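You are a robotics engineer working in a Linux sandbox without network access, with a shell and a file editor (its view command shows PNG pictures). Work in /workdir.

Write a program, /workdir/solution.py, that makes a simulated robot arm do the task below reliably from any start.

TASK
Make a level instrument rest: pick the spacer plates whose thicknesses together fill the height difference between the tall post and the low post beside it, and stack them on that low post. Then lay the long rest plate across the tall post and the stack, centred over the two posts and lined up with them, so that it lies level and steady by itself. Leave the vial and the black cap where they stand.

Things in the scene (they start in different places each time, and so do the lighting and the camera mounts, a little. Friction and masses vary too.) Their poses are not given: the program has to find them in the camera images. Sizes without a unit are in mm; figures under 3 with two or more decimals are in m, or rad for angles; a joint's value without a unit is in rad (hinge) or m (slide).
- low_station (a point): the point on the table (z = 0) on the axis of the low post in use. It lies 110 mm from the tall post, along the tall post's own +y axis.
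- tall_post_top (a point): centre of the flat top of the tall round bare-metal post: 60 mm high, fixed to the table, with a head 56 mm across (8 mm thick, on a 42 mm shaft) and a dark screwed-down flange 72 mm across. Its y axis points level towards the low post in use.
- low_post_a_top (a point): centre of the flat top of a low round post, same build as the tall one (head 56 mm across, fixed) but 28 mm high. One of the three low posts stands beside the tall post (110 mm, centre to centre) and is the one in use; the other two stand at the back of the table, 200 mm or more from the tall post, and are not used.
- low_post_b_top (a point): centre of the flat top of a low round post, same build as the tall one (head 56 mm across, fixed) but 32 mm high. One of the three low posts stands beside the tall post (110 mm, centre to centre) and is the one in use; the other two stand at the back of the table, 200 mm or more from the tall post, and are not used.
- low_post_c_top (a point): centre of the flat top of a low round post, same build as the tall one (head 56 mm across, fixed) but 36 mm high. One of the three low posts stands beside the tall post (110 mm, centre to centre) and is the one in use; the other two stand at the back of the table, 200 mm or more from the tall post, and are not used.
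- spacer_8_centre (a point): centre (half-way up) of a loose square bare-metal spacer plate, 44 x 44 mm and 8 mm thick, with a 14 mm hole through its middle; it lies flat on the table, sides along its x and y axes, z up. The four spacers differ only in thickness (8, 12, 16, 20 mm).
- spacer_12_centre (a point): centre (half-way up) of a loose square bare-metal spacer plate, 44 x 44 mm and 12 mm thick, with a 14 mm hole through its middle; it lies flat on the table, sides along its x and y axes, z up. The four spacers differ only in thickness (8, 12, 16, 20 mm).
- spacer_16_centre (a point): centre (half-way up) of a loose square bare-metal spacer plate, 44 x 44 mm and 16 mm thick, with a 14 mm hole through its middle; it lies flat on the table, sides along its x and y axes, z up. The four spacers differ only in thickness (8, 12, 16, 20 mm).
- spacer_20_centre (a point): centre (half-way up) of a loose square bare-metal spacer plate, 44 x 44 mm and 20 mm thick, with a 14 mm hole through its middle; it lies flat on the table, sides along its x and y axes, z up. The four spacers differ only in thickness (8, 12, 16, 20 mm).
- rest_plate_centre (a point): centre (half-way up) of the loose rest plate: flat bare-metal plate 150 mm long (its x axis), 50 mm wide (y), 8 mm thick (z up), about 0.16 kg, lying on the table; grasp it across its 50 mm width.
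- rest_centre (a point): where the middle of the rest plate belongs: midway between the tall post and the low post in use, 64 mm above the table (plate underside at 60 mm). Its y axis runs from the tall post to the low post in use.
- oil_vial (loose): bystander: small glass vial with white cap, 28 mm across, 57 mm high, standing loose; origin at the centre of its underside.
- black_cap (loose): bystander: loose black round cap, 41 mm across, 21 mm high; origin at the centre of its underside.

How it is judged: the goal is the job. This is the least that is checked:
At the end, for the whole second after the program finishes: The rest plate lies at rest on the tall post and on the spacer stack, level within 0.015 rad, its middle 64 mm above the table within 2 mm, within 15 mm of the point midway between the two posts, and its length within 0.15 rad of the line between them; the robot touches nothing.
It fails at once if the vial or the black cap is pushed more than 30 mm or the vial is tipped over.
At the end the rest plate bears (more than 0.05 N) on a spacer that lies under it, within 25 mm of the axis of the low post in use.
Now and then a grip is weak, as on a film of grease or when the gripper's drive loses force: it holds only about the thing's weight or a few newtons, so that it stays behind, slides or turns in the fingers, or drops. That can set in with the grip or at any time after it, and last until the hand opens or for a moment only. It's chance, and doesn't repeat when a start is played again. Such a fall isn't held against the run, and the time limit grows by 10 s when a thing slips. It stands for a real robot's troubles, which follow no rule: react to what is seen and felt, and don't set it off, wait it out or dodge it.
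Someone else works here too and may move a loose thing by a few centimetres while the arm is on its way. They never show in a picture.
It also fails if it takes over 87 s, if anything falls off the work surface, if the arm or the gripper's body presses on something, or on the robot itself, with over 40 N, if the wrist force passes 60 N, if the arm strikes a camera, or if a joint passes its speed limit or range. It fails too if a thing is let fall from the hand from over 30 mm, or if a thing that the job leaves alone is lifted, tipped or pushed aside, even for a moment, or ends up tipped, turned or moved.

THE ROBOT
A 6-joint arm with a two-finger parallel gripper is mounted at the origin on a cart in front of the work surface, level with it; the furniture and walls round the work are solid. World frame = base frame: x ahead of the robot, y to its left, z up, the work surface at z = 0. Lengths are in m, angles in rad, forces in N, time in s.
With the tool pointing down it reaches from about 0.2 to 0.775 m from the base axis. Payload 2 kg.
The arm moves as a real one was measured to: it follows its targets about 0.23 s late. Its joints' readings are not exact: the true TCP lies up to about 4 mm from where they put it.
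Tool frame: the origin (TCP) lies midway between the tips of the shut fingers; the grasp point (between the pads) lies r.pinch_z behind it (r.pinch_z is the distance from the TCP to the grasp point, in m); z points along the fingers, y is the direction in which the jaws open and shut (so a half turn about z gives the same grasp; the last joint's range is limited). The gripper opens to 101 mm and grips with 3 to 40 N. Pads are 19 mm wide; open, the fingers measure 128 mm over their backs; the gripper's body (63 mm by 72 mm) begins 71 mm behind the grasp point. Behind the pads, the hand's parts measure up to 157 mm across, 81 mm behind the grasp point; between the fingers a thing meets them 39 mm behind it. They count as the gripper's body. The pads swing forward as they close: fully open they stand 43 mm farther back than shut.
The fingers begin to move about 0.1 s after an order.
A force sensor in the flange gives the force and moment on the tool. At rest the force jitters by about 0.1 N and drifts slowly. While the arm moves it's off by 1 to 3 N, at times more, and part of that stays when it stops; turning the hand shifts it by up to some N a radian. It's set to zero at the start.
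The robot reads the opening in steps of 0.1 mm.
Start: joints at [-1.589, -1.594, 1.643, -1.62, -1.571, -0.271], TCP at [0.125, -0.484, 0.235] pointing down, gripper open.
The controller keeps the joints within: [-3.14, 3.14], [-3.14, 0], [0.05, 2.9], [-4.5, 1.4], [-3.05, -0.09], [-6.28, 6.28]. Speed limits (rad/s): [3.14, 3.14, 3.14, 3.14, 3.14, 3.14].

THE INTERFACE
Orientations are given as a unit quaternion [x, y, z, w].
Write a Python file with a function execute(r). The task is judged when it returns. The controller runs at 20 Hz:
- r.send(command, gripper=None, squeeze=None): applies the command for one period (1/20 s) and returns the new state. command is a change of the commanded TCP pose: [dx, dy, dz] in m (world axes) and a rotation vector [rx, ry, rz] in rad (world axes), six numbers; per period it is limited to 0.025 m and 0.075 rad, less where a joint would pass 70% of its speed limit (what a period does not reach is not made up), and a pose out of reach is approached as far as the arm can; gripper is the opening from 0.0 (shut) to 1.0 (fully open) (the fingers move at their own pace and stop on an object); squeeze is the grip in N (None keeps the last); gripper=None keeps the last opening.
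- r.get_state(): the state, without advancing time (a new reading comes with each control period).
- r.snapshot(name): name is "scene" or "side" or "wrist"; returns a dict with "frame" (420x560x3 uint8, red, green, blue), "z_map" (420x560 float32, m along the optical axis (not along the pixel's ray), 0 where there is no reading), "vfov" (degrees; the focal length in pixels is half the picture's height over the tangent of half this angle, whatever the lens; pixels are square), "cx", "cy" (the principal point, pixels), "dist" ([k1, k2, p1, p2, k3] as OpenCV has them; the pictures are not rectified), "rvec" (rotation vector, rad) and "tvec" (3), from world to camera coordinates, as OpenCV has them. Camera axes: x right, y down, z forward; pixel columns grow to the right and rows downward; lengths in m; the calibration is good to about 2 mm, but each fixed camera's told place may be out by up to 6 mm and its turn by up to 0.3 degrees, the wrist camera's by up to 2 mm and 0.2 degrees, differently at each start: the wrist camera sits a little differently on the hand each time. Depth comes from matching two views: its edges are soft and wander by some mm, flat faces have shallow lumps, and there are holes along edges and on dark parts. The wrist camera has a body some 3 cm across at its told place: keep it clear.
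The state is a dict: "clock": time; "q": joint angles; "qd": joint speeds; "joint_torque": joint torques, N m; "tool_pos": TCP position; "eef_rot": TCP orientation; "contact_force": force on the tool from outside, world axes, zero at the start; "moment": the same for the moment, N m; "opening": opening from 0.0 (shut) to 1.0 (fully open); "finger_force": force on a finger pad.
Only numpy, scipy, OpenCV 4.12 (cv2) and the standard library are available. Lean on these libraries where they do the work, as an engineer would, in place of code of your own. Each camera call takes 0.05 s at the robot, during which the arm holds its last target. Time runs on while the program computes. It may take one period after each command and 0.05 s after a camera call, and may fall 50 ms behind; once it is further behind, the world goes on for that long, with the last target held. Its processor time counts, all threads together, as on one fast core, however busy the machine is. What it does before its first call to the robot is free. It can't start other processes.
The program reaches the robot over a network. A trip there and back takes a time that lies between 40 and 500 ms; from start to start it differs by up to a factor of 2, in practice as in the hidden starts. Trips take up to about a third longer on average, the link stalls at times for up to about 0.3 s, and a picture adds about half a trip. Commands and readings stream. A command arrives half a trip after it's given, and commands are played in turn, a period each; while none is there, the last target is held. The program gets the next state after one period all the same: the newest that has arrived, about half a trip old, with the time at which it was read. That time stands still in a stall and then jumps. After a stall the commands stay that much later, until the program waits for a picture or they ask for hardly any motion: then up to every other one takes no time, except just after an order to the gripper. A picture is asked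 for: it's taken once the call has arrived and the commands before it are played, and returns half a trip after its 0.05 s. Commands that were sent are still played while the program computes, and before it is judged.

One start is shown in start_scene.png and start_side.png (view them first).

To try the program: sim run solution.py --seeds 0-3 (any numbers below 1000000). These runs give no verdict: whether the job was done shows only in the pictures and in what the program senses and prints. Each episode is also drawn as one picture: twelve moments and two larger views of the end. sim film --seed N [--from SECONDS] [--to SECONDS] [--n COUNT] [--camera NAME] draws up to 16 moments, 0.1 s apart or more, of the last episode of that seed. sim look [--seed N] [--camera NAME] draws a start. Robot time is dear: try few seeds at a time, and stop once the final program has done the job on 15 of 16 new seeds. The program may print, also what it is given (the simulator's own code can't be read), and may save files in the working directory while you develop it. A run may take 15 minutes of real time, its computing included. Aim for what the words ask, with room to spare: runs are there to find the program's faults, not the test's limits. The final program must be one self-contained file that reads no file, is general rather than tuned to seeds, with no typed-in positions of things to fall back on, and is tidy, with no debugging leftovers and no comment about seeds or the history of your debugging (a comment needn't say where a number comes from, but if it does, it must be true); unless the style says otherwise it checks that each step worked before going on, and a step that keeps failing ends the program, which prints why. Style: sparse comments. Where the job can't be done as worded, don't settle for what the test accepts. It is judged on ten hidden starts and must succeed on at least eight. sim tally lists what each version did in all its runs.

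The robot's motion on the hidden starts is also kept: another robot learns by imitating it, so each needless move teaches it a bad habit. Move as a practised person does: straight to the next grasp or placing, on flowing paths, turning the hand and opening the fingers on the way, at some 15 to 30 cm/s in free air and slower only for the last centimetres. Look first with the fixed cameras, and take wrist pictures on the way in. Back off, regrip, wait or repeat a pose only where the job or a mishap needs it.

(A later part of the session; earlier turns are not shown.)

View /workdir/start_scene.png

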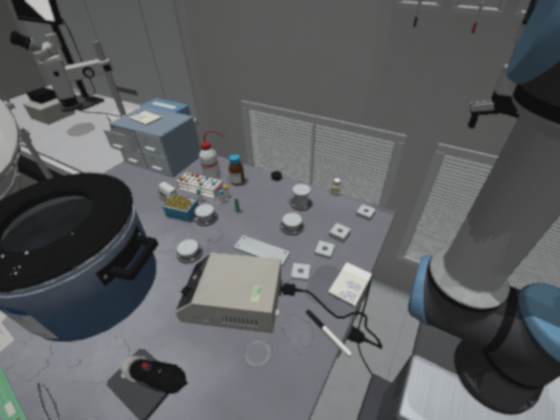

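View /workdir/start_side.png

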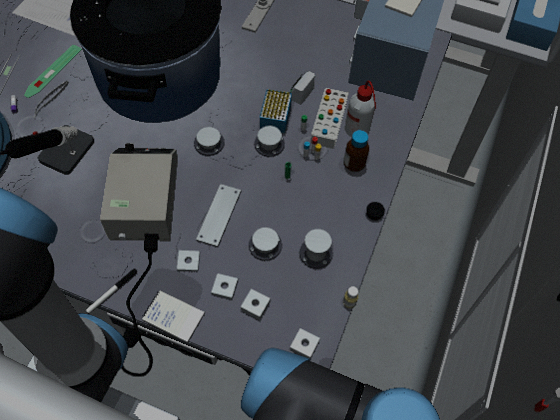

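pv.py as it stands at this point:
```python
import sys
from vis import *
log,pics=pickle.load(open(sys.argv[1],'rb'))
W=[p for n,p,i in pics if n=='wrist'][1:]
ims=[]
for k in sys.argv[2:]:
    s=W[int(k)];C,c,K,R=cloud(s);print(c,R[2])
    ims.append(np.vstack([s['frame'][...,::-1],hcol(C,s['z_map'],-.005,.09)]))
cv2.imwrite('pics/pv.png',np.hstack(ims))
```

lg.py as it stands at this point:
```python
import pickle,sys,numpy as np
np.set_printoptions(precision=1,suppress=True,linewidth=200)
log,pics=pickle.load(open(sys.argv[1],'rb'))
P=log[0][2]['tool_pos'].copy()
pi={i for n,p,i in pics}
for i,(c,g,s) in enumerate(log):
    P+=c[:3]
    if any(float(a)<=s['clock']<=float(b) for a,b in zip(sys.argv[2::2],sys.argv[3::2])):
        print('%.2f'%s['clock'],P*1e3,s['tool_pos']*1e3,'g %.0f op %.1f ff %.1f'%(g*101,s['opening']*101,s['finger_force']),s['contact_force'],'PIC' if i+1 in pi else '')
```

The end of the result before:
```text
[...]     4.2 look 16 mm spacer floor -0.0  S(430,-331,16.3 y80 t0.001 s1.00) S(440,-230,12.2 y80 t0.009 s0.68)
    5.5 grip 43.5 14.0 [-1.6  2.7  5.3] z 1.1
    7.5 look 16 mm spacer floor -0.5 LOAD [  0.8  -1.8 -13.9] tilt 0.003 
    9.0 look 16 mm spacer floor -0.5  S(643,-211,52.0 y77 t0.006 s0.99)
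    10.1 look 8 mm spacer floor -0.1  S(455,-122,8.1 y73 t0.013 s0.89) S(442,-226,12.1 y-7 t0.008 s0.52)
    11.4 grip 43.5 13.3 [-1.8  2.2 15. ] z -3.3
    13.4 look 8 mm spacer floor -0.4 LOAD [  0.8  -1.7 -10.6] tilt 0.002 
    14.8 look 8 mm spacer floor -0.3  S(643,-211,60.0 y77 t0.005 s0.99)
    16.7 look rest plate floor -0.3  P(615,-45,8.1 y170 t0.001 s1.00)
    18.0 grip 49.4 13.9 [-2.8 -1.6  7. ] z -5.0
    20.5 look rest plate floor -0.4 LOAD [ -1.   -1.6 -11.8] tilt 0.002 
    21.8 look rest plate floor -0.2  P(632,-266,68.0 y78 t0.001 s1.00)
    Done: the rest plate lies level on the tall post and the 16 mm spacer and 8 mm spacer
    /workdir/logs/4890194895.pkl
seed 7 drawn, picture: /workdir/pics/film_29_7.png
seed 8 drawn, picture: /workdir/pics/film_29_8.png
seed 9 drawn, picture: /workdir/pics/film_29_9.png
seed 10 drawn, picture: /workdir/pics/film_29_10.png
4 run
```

```bash
cd /workdir; cat > mk.sh <<'E'
# usage: mk.sh name nth delay
cat solution.py wrap.txt > $1.py
cat >> $1.py <<EOF
_S=dict(n=0,k=0,closed=False)
def _HOOK(rec,g,q):
    c=g*101<47.5
    if c and not _S['closed']: _S['n']+=1;_S['k']=0
    _S['closed']=c;_S['k']+=1
    if c and _S['n']==$2 and $3<=_S['k']<$3+2:
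        if _S['k']==$3: print('INJECT',(rec.log[-1][2]['tool_pos']*1e3).round())
        return g+0.08,q
    return g,q
EOF
E
bash mk.sh da 1 29; bash mk.sh db 2 33; bash mk.sh dc 3 30; bash mk.sh dd 3 39
(sim run da.py --seeds 11 > a.txt 2>&1 ; sim run db.py --seeds 12 >b.txt 2>&1; sim run dc.py --seeds 13 > c.txt 2>&1; sim run dd.py --seeds 14 > d.txt 2>&1); cat a.txt b.txt c.txt d.txt | cut -c1-260
```

```text
seed 11: ran (27.67 s, 0.33 s of it while the program computed)
  peaks (forces smoothed over 0.04 s; joint_speed as a share of its limit): {'wrist_N': 12.99, 'joint_speed': 0.39}
  printed:
    2.6 look None floor 1.5  S(409,-319,12.2 y1 t0.007 s1.00) S(440,-229,16.0 y12 t0.009 s1.00) S(426,-122,19.9 y-8 t0.005 s1.00) S(457,-43,8.2 y4 t0.017 s1.00) O(606,-197,36.0 y0 t0.006 s1.00) O(576,-300,60.1 y0 t0.003 s0.93) P(594,-60,8.3 y175 t0.007 s0.42)
    Low post 36 mm: stacking the 8 mm spacer and 16 mm spacer
    3.8 look 16 mm spacer floor 0.7  S(441,-229,16.1 y14 t0.005 s1.00) S(409,-318,12.2 y0 t0.004 s0.74) S(426,-121,20.3 y-8 t0.009 s0.67)
    5.1 grip 43.5 14.1 [-2.2  2.4  7.6] z 1.6
    INJECT [ 473. -224.   74.]
    Trouble with the 16 mm spacer: it slipped out of the fingers
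    7.4 look 16 mm spacer floor 0.7  S(552,-201,16.0 y-1 t0.006 s1.00) S(429,-120,20.1 y80 t0.004 s1.00) O(611,-193,36.1 y0 t0.012 s1.00) S(460,-41,8.0 y1 t0.012 s0.82) P(595,-61,8.1 y172 t0.004 s0.65)
    8.9 look 16 mm spacer floor 0.3  S(554,-204,16.2 y-1 t0.005 s1.00) O(612,-195,36.1 y0 t0.007 s1.00) P(598,-63,8.1 y171 t0.003 s0.67) O(581,-299,59.9 y0 t0.008 s0.64)
    10.2 grip 43.5 15.0 [-3.3  2.7  6. ] z 1.2
    12.6 look 16 mm spacer floor 0.0 LOAD [  0.8   0.5 -14.1] tilt 0.001 
    14.0 look 16 mm spacer floor 0.2  S(612,-195,52.0 y74 t0.004 s1.00) S(460,-41,8.3 y3 t0.006 s0.61)
    15.2 look 8 mm spacer floor 0.6  S(428,-118,20.2 y80 t0.001 s1.00) S(457,-40,8.2 y3 t0.016 s0.74) P(594,-59,8.2 y171 t0.002 s0.63)
    16.5 grip 43.5 12.8 [-4.8  1.2 14.9] z -2.5
    18.3 look 8 mm spacer floor 0.1 LOAD [  0.4   0.5 -10.1] tilt 0.003 
    19.6 look 8 mm spacer floor 0.2  S(612,-195,59.9 y75 t0.005 s1.00)
    21.4 look rest plate floor 0.2  P(592,-61,8.2 y171 t0.001 s1.00) S(609,-194,60.0 y74 t0.004 s0.71)
    22.6 grip 49.6 13.1 [-1.3  2.9 16. ] z -4.6
    25.0 look rest plate floor 0.2 LOAD [ -0.6   0.3 -11.8] tilt 0.001 
    26.3 look rest plate floor 0.4  P(596,-248,67.9 y73 t0.002 s0.99) S(430,-120,20.2 y81 t0.008 s0.59)
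    Done: the rest plate lies level on the tall post and the 16 mm spacer and 8 mm spacer
    /workdir/logs/4963666134.pkl
seed 11 drawn, picture: /workdir/pics/film_30_11.png
1 run
seed 12: ran (27.27 s, 0.28 s of it while the program computed)
  peaks (forces smoothed over 0.04 s; joint_speed as a share of its limit): {'wrist_N': 14.14, 'joint_speed': 0.45}
  printed:
    2.8 look None floor 4.7  S(407,-231,12.3 y20 t0.005 s1.00) S(451,-117,16.0 y19 t0.005 s1.00) S(393,-322,20.1 y78 t0.005 s1.00) S(450,-28,8.0 y22 t0.018 s0.95) O(583,-275,59.8 y-0 t0.003 s0.87) O(606,-169,27.9 y0 t0.017 s0.74)
    Low post 28 mm: stacking the 12 mm spacer and 20 mm spacer
    4.0 look 20 mm spacer floor 3.3  S(392,-324,20.2 y77 t0.007 s1.00) S(406,-233,12.1 y22 t0.005 s0.94)
    5.3 grip 43.5 13.7 [-3.1  3.8  9.1] z 6.2
    7.3 look 20 mm spacer floor 2.6 LOAD [  1.   -0.4 -15.6] tilt 0.002 S(452,-26,8.1 y20 t0.002 s0.57) S(454,-115,16.1 y21 t0.006 s0.50)
    8.8 look 20 mm spacer floor 2.7  S(606,-169,47.9 y77 t0.005 s0.99) S(452,-26,8.1 y21 t0.009 s0.70) S(454,-115,16.1 y21 t0.009 s0.65)
    10.0 look 12 mm spacer floor 3.0  S(407,-231,12.1 y20 t0.005 s0.90) S(451,-116,16.1 y20 t0.019 s0.53)
    11.3 grip 43.5 13.1 [-4.7  3.  10.6] z 1.8
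    INJECT [ 483. -209.   84.]
    13.3 look 12 mm spacer floor 2.6 LOAD [-2.2 -4.6 15.5] tilt 0.003 S(510,-183,12.2 y1 t0.005 s1.00) S(453,-26,8.2 y19 t0.004 s0.66) S(453,-115,16.1 y22 t0.005 s0.58)
    Trouble with the 12 mm spacer: it slipped out of the fingers
    14.3 look 12 mm spacer floor 3.5  S(454,-114,16.2 y20 t0.011 s1.00) S(510,-183,12.3 y2 t0.013 s1.00) S(453,-25,8.2 y18 t0.011 s1.00) S(606,-169,47.8 y-11 t0.006 s0.99) P(613,-61,8.1 y8 t0.002 s0.78)
    15.4 look 12 mm spacer floor 2.9  S(509,-183,12.1 y1 t0.005 s1.00) S(605,-170,47.8 y78 t0.005 s0.82) S(453,-115,16.2 y19 t0.013 s0.58)
    16.8 grip 43.4 13.5 [-4.   2.2  9.1] z 1.8
    18.3 look 12 mm spacer floor 2.7 LOAD [  1.2  -0.5 -12. ] tilt 0.004 S(452,-26,8.2 y21 t0.005 s0.70) S(454,-115,16.1 y21 t0.006 s0.63)
    19.6 look 12 mm spacer floor 2.9  S(606,-169,59.8 y77 t0.001 s0.99) S(453,-26,8.2 y20 t0.010 s0.72) S(453,-114,16.2 y20 t0.000 s0.65)
    21.1 look rest plate floor 2.7  P(613,-60,8.2 y7 t0.001 s0.88) S(605,-167,59.9 y79 t0.003 s0.83)
    22.4 grip 49.3 13.8 [-4.3  3.4  8.4] z -2.1
    24.6 look rest plate floor 2.8 LOAD [ -0.3  -0.5 -11.5] tilt 0.000 S(453,-116,16.0 y22 t0.005 s0.64)
    25.9 look rest plate floor 3.2  P(594,-223,67.7 y78 t0.001 s0.99) S(454,-116,16.0 y20 t0.006 s0.98) S(453,-27,8.1 y19 t0.000 s0.86)
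    Done: the rest plate lies level on the tall post and the 20 mm spacer and 12 mm spacer
    /workdir/logs/5003400904.pkl
seed 12 drawn, picture: /workdir/pics/film_31_12.png
1 run
seed 13: ran (26.92 s, 0.44 s of it while the program computed)
  peaks (forces smoothed over 0.04 s; joint_speed as a share of its limit): {'wrist_N': 13.84, 'joint_speed': 0.43}; upsets: ['rest_plate was moved 32 mm at 4.1 s']
  printed:
    3.1 look None floor 1.0  S(417,-230,11.9 y23 t0.009 s1.00) S(391,-321,16.2 y69 t0.009 s1.00) S(433,-119,19.9 y77 t0.004 s0.99) O(614,-281,60.4 y0 t0.003 s0.98) O(630,-173,28.3 y0 t0.008 s0.93) S(447,-23,8.1 y13 t0.028 s0.79)
    Low post 28 mm: stacking the 12 mm spacer and 20 mm spacer
    4.4 look 12 mm spacer floor 0.9  S(417,-229,12.2 y21 t0.005 s0.99) S(391,-320,16.4 y68 t0.004 s0.99) S(434,-120,20.4 y77 t0.013 s0.60)
    5.8 grip 43.5 14.0 [-2.3  2.5  8.1] z -0.2
    8.1 look 12 mm spacer floor 0.4 LOAD [ -0.2   0.6 -12.5] tilt 0.002 
    9.7 look 12 mm spacer floor 0.3  S(630,-173,40.1 y82 t0.005 s1.00)
    10.9 look 20 mm spacer floor 0.8  S(435,-117,20.2 y77 t0.008 s0.90)
    12.3 grip 43.7 14.6 [-2.1  2.9  8.1] z 3.7
    14.2 look 20 mm spacer floor 0.4 LOAD [  0.3   0.6 -16.7] tilt 0.004 S(448,-22,8.1 y17 t0.023 s0.46)
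    15.9 look 20 mm spacer floor 0.4  S(629,-173,60.2 y80 t0.002 s0.99)
    17.6 look rest plate floor 0.5  P(585,-75,8.2 y7 t0.002 s0.91) S(630,-171,60.3 y80 t0.006 s0.57)
    19.0 grip 49.4 14.2 [-0.1  2.4  7.2] z -4.2
    INJECT [587. -82.  53.]
    Trouble with the rest plate: it slipped out of the fingers
    21.5 look rest plate floor 0.6  S(448,-20,8.4 y14 t0.023 s1.00) S(630,-173,60.3 y80 t0.005 s0.99) P(601,-123,11.5 y29 t0.139 s0.94)
    23.0 look rest plate floor 0.6  P(601,-123,11.4 y29 t0.137 s0.99) S(630,-172,60.3 y81 t0.002 s0.86)
    Trouble with the rest plate: there is no room for the fingers
    23.7 look rest plate floor 0.6  P(602,-123,11.4 y29 t0.136 s0.99) S(630,-172,60.2 y-8 t0.012 s0.72)
    Trouble with the rest plate: there is no room for the fingers
    24.3 look rest plate floor 0.6  P(602,-123,11.5 y29 t0.138 s0.98) S(630,-172,60.2 y-8 t0.007 s0.65)
    Trouble with the rest plate: there is no room for the fingers
    24.9 look rest plate floor 0.6  P(602,-123,11.4 y29 t0.138 s0.98) S(630,-172,60.3 y82 t0.007 s0.67)
    Trouble with the rest plate: there is no room for the fingers
    25.3 look rest plate floor 0.6  P(602,-123,11.4 y29 t0.138 s0.98) S(630,-172,60.3 y-8 t0.005 s0.67)
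    Trouble with the rest plate: there is no room for the fingers
    Giving up: the rest plate is not in place after 6 tries
    /workdir/logs/5047745359.pkl
seed 13 drawn, picture: /workdir/pics/film_32_13.png
1 run
seed 14: ran (34.99 s, 0.3 s of it while the program computed)
  peaks (forces smoothed over 0.04 s; joint_speed as a share of its limit): {'wrist_N': 15.21, 'joint_speed': 0.31}
  printed:
    2.8 look None floor 0.1  S(391,-319,8.5 y5 t0.007 s1.00) S(436,-127,16.1 y68 t0.012 s1.00) S(442,-227,12.3 y16 t0.009 s1.00) O(591,-202,32.0 y0 t0.005 s0.99) O(614,-310,60.4 y-0 t0.011 s0.73)
    Low post 32 mm: stacking the 12 mm spacer and 16 mm spacer
    4.0 look 12 mm spacer floor -0.0  S(391,-319,8.3 y7 t0.002 s1.00) S(441,-226,12.3 y19 t0.001 s1.00) S(435,-125,16.4 y68 t0.009 s0.63) O(590,-202,32.5 y0 t0.015 s0.48)
    5.3 grip 43.5 13.7 [-3.3  2.9  8.2] z -1.0
    7.0 look 12 mm spacer floor -0.3 LOAD [ -0.1   0.  -12.6] tilt 0.003 S(437,-124,16.2 y68 t0.009 s0.86)
    8.5 look 12 mm spacer floor -0.4  S(591,-202,44.3 y12 t0.004 s0.97)
    9.7 look 16 mm spacer floor 0.0  S(436,-124,16.2 y70 t0.004 s0.86)
    11.0 grip 43.7 13.5 [-4.2  3.1 11.9] z 1.0
    12.9 look 16 mm spacer floor -0.3 LOAD [  0.3  -0.1 -14.7] tilt 0.001 
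    14.3 look 16 mm spacer floor -0.3  S(591,-202,60.3 y12 t0.006 s0.99)
    15.9 look rest plate floor -0.2  P(620,-42,8.2 y175 t0.001 s0.97) S(590,-201,59.9 y13 t0.037 s0.46)
    17.2 grip 49.6 13.3 [-3.5  0.2 15.6] z -4.9
    INJECT [ 612. -148.   87.]
    Trouble with the rest plate: it slipped out of the fingers
    20.2 look rest plate floor -0.3  P(610,-214,68.3 y114 t0.003 s0.99) O(614,-307,60.3 y0 t0.007 s0.49)
    21.0 look rest plate floor -0.4  P(610,-215,68.3 y114 t0.001 s0.99) O(615,-308,60.4 y0 t0.002 s0.41)
    22.3 grip 49.4 14.3 [-1.9  1.5  5.8] z 55.0
    24.3 look rest plate floor -0.4 LOAD [ -1.   -0.1 -12.4] tilt 0.003 
    25.6 look rest plate floor -0.3  P(616,-44,8.2 y173 t0.002 s1.00)
    27.2 look 16 mm spacer floor -0.2  S(593,-200,60.4 y11 t0.003 s0.99) P(618,-44,8.3 y173 t0.002 s0.50)
    28.7 look rest plate floor -0.2  P(616,-44,8.2 y173 t0.001 s0.95) S(592,-199,60.3 y12 t0.014 s0.54)
    30.0 grip 49.6 13.4 [-3.7  0.2 15.2] z -4.9
    32.3 look rest plate floor -0.3 LOAD [ -0.2   0.3 -12.2] tilt 0.001 
    33.6 look rest plate floor -0.4  P(603,-257,68.3 y102 t0.001 s0.99)
    Done: the rest plate lies level on the tall post and the 12 mm spacer and 16 mm spacer
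    /workdir/logs/5102277013.pkl
seed 14 drawn, picture: /workdir/pics/film_33_14.png
1 run
```

```bash
cd /workdir; python3 pv.py logs/5047745359.pkl 8 9; python3 lg.py logs/5003400904.pkl 12.3 13.7
```

View /workdir/pics/pv.png

```text
[ 0.5754679  -0.21770197  0.33609478] [ 0.12090712  0.34787517 -0.92971196]
[ 0.52369709 -0.14830294  0.25871153] [ 0.3493735   0.13143373 -0.92771943]
12.32 [ 536.5 -190.6   85.4] [ 448.3 -219.2   78.1] g 40 op 43.2 ff 15.7 [-1.3 -0.2  0.7] 
12.38 [ 548.  -187.    85.4] [ 461.6 -215.1   81.4] g 40 op 43.2 ff 15.7 [-0.6 -0.6 -1.3] 
12.42 [ 559.4 -183.5   85.2] [ 468.6 -213.    82.5] g 40 op 43.2 ff 15.7 [-1.8  0.8 -1.5] 
12.48 [ 570.9 -179.9   84.4] [ 482.9 -208.5   83.9] g 40 op 43.2 ff 15.7 [-1.   1.3 -0. ] 
12.53 [ 582.  -176.4   82.9] [ 492.1 -205.7   84.6] g 49 op 43.2 ff 15.7 [-0.2  2.4 -0.5] 
12.58 [ 591.5 -173.5   80.4] [ 505.2 -201.6   85.1] g 49 op 43.2 ff 15.7 [-1.5  3.5  0.6] 
12.62 [ 598.9 -171.2   76.9] [ 514.6 -198.7   85.4] g 40 op 43.2 ff 15.7 [-1.2  1.5  0.1] 
12.68 [ 603.7 -169.7   72.3] [ 527.9 -194.6   85.6] g 40 op 43.2 ff 15.7 [-0.7  1.5 -1. ] 
12.72 [ 605.6 -169.1   66.9] [ 537.4 -191.6   85.6] g 40 op 43.2 ff 15.7 [-1.8  0.7 -0.7] 
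12.78 [ 605.7 -169.1   62.4] [ 550.6 -187.5   85.2] g 40 op 46.3 ff 0.0 [-1.3  1.3  1.3] 
12.83 [ 605.7 -169.1   59.8] [ 561.7 -184.1   84.4] g 40 op 48.5 ff 0.0 [-1.   0.9  1.7] 
12.87 [ 605.7 -169.1   58.4] [ 568.6 -181.9   83.4] g 40 op 47.4 ff 0.0 [ 0.1 -0.   2.1] 
12.88 [ 605.7 -169.1   57.4] [ 570.3 -181.4   83.2] g 40 op 46.5 ff 0.0 [0.3 1.2 2.4] PIC
13.32 [ 603.4 -169.6   60.1] [ 604.6 -169.4   59.8] g 40 op 40.5 ff 0.0 [-0.2  1.  -0.1] 
13.38 [ 603.5 -169.1   64. ] [ 605.  -169.3   59. ] g 62 op 40.5 ff 0.0 [-0.9  0.7  0.2] 
13.43 [ 603.7 -168.2   69.9] [ 605.2 -169.2   58.4] g 62 op 40.5 ff 0.0 [-0.3  0.6  0.4] 
13.48 [ 604.  -167.    77.8] [ 605.4 -169.2   58. ] g 62 op 40.5 ff 0.0 [-0.9  0.6  0.2] 
13.53 [ 604.3 -165.5   87.8] [ 605.4 -169.2   57.9] g 62 op 40.5 ff 0.0 [-0.5  0.6  0.4] 
13.57 [ 604.7 -163.7   99.8] [ 605.1 -169.2   58.2] g 62 op 40.5 ff 0.0 [-0.2  0.3  0. ] 
13.62 [ 605.1 -161.7  113.1] [ 604.7 -169.2   59.2] g 62 op 43.5 ff 0.0 [-0.4  0.5  0.1] 
13.68 [ 605.6 -159.7  126.4] [ 604.3 -169.    61.3] g 62 op 49.8 ff 0.0 [-1.3 -0.1 -0.7]
```

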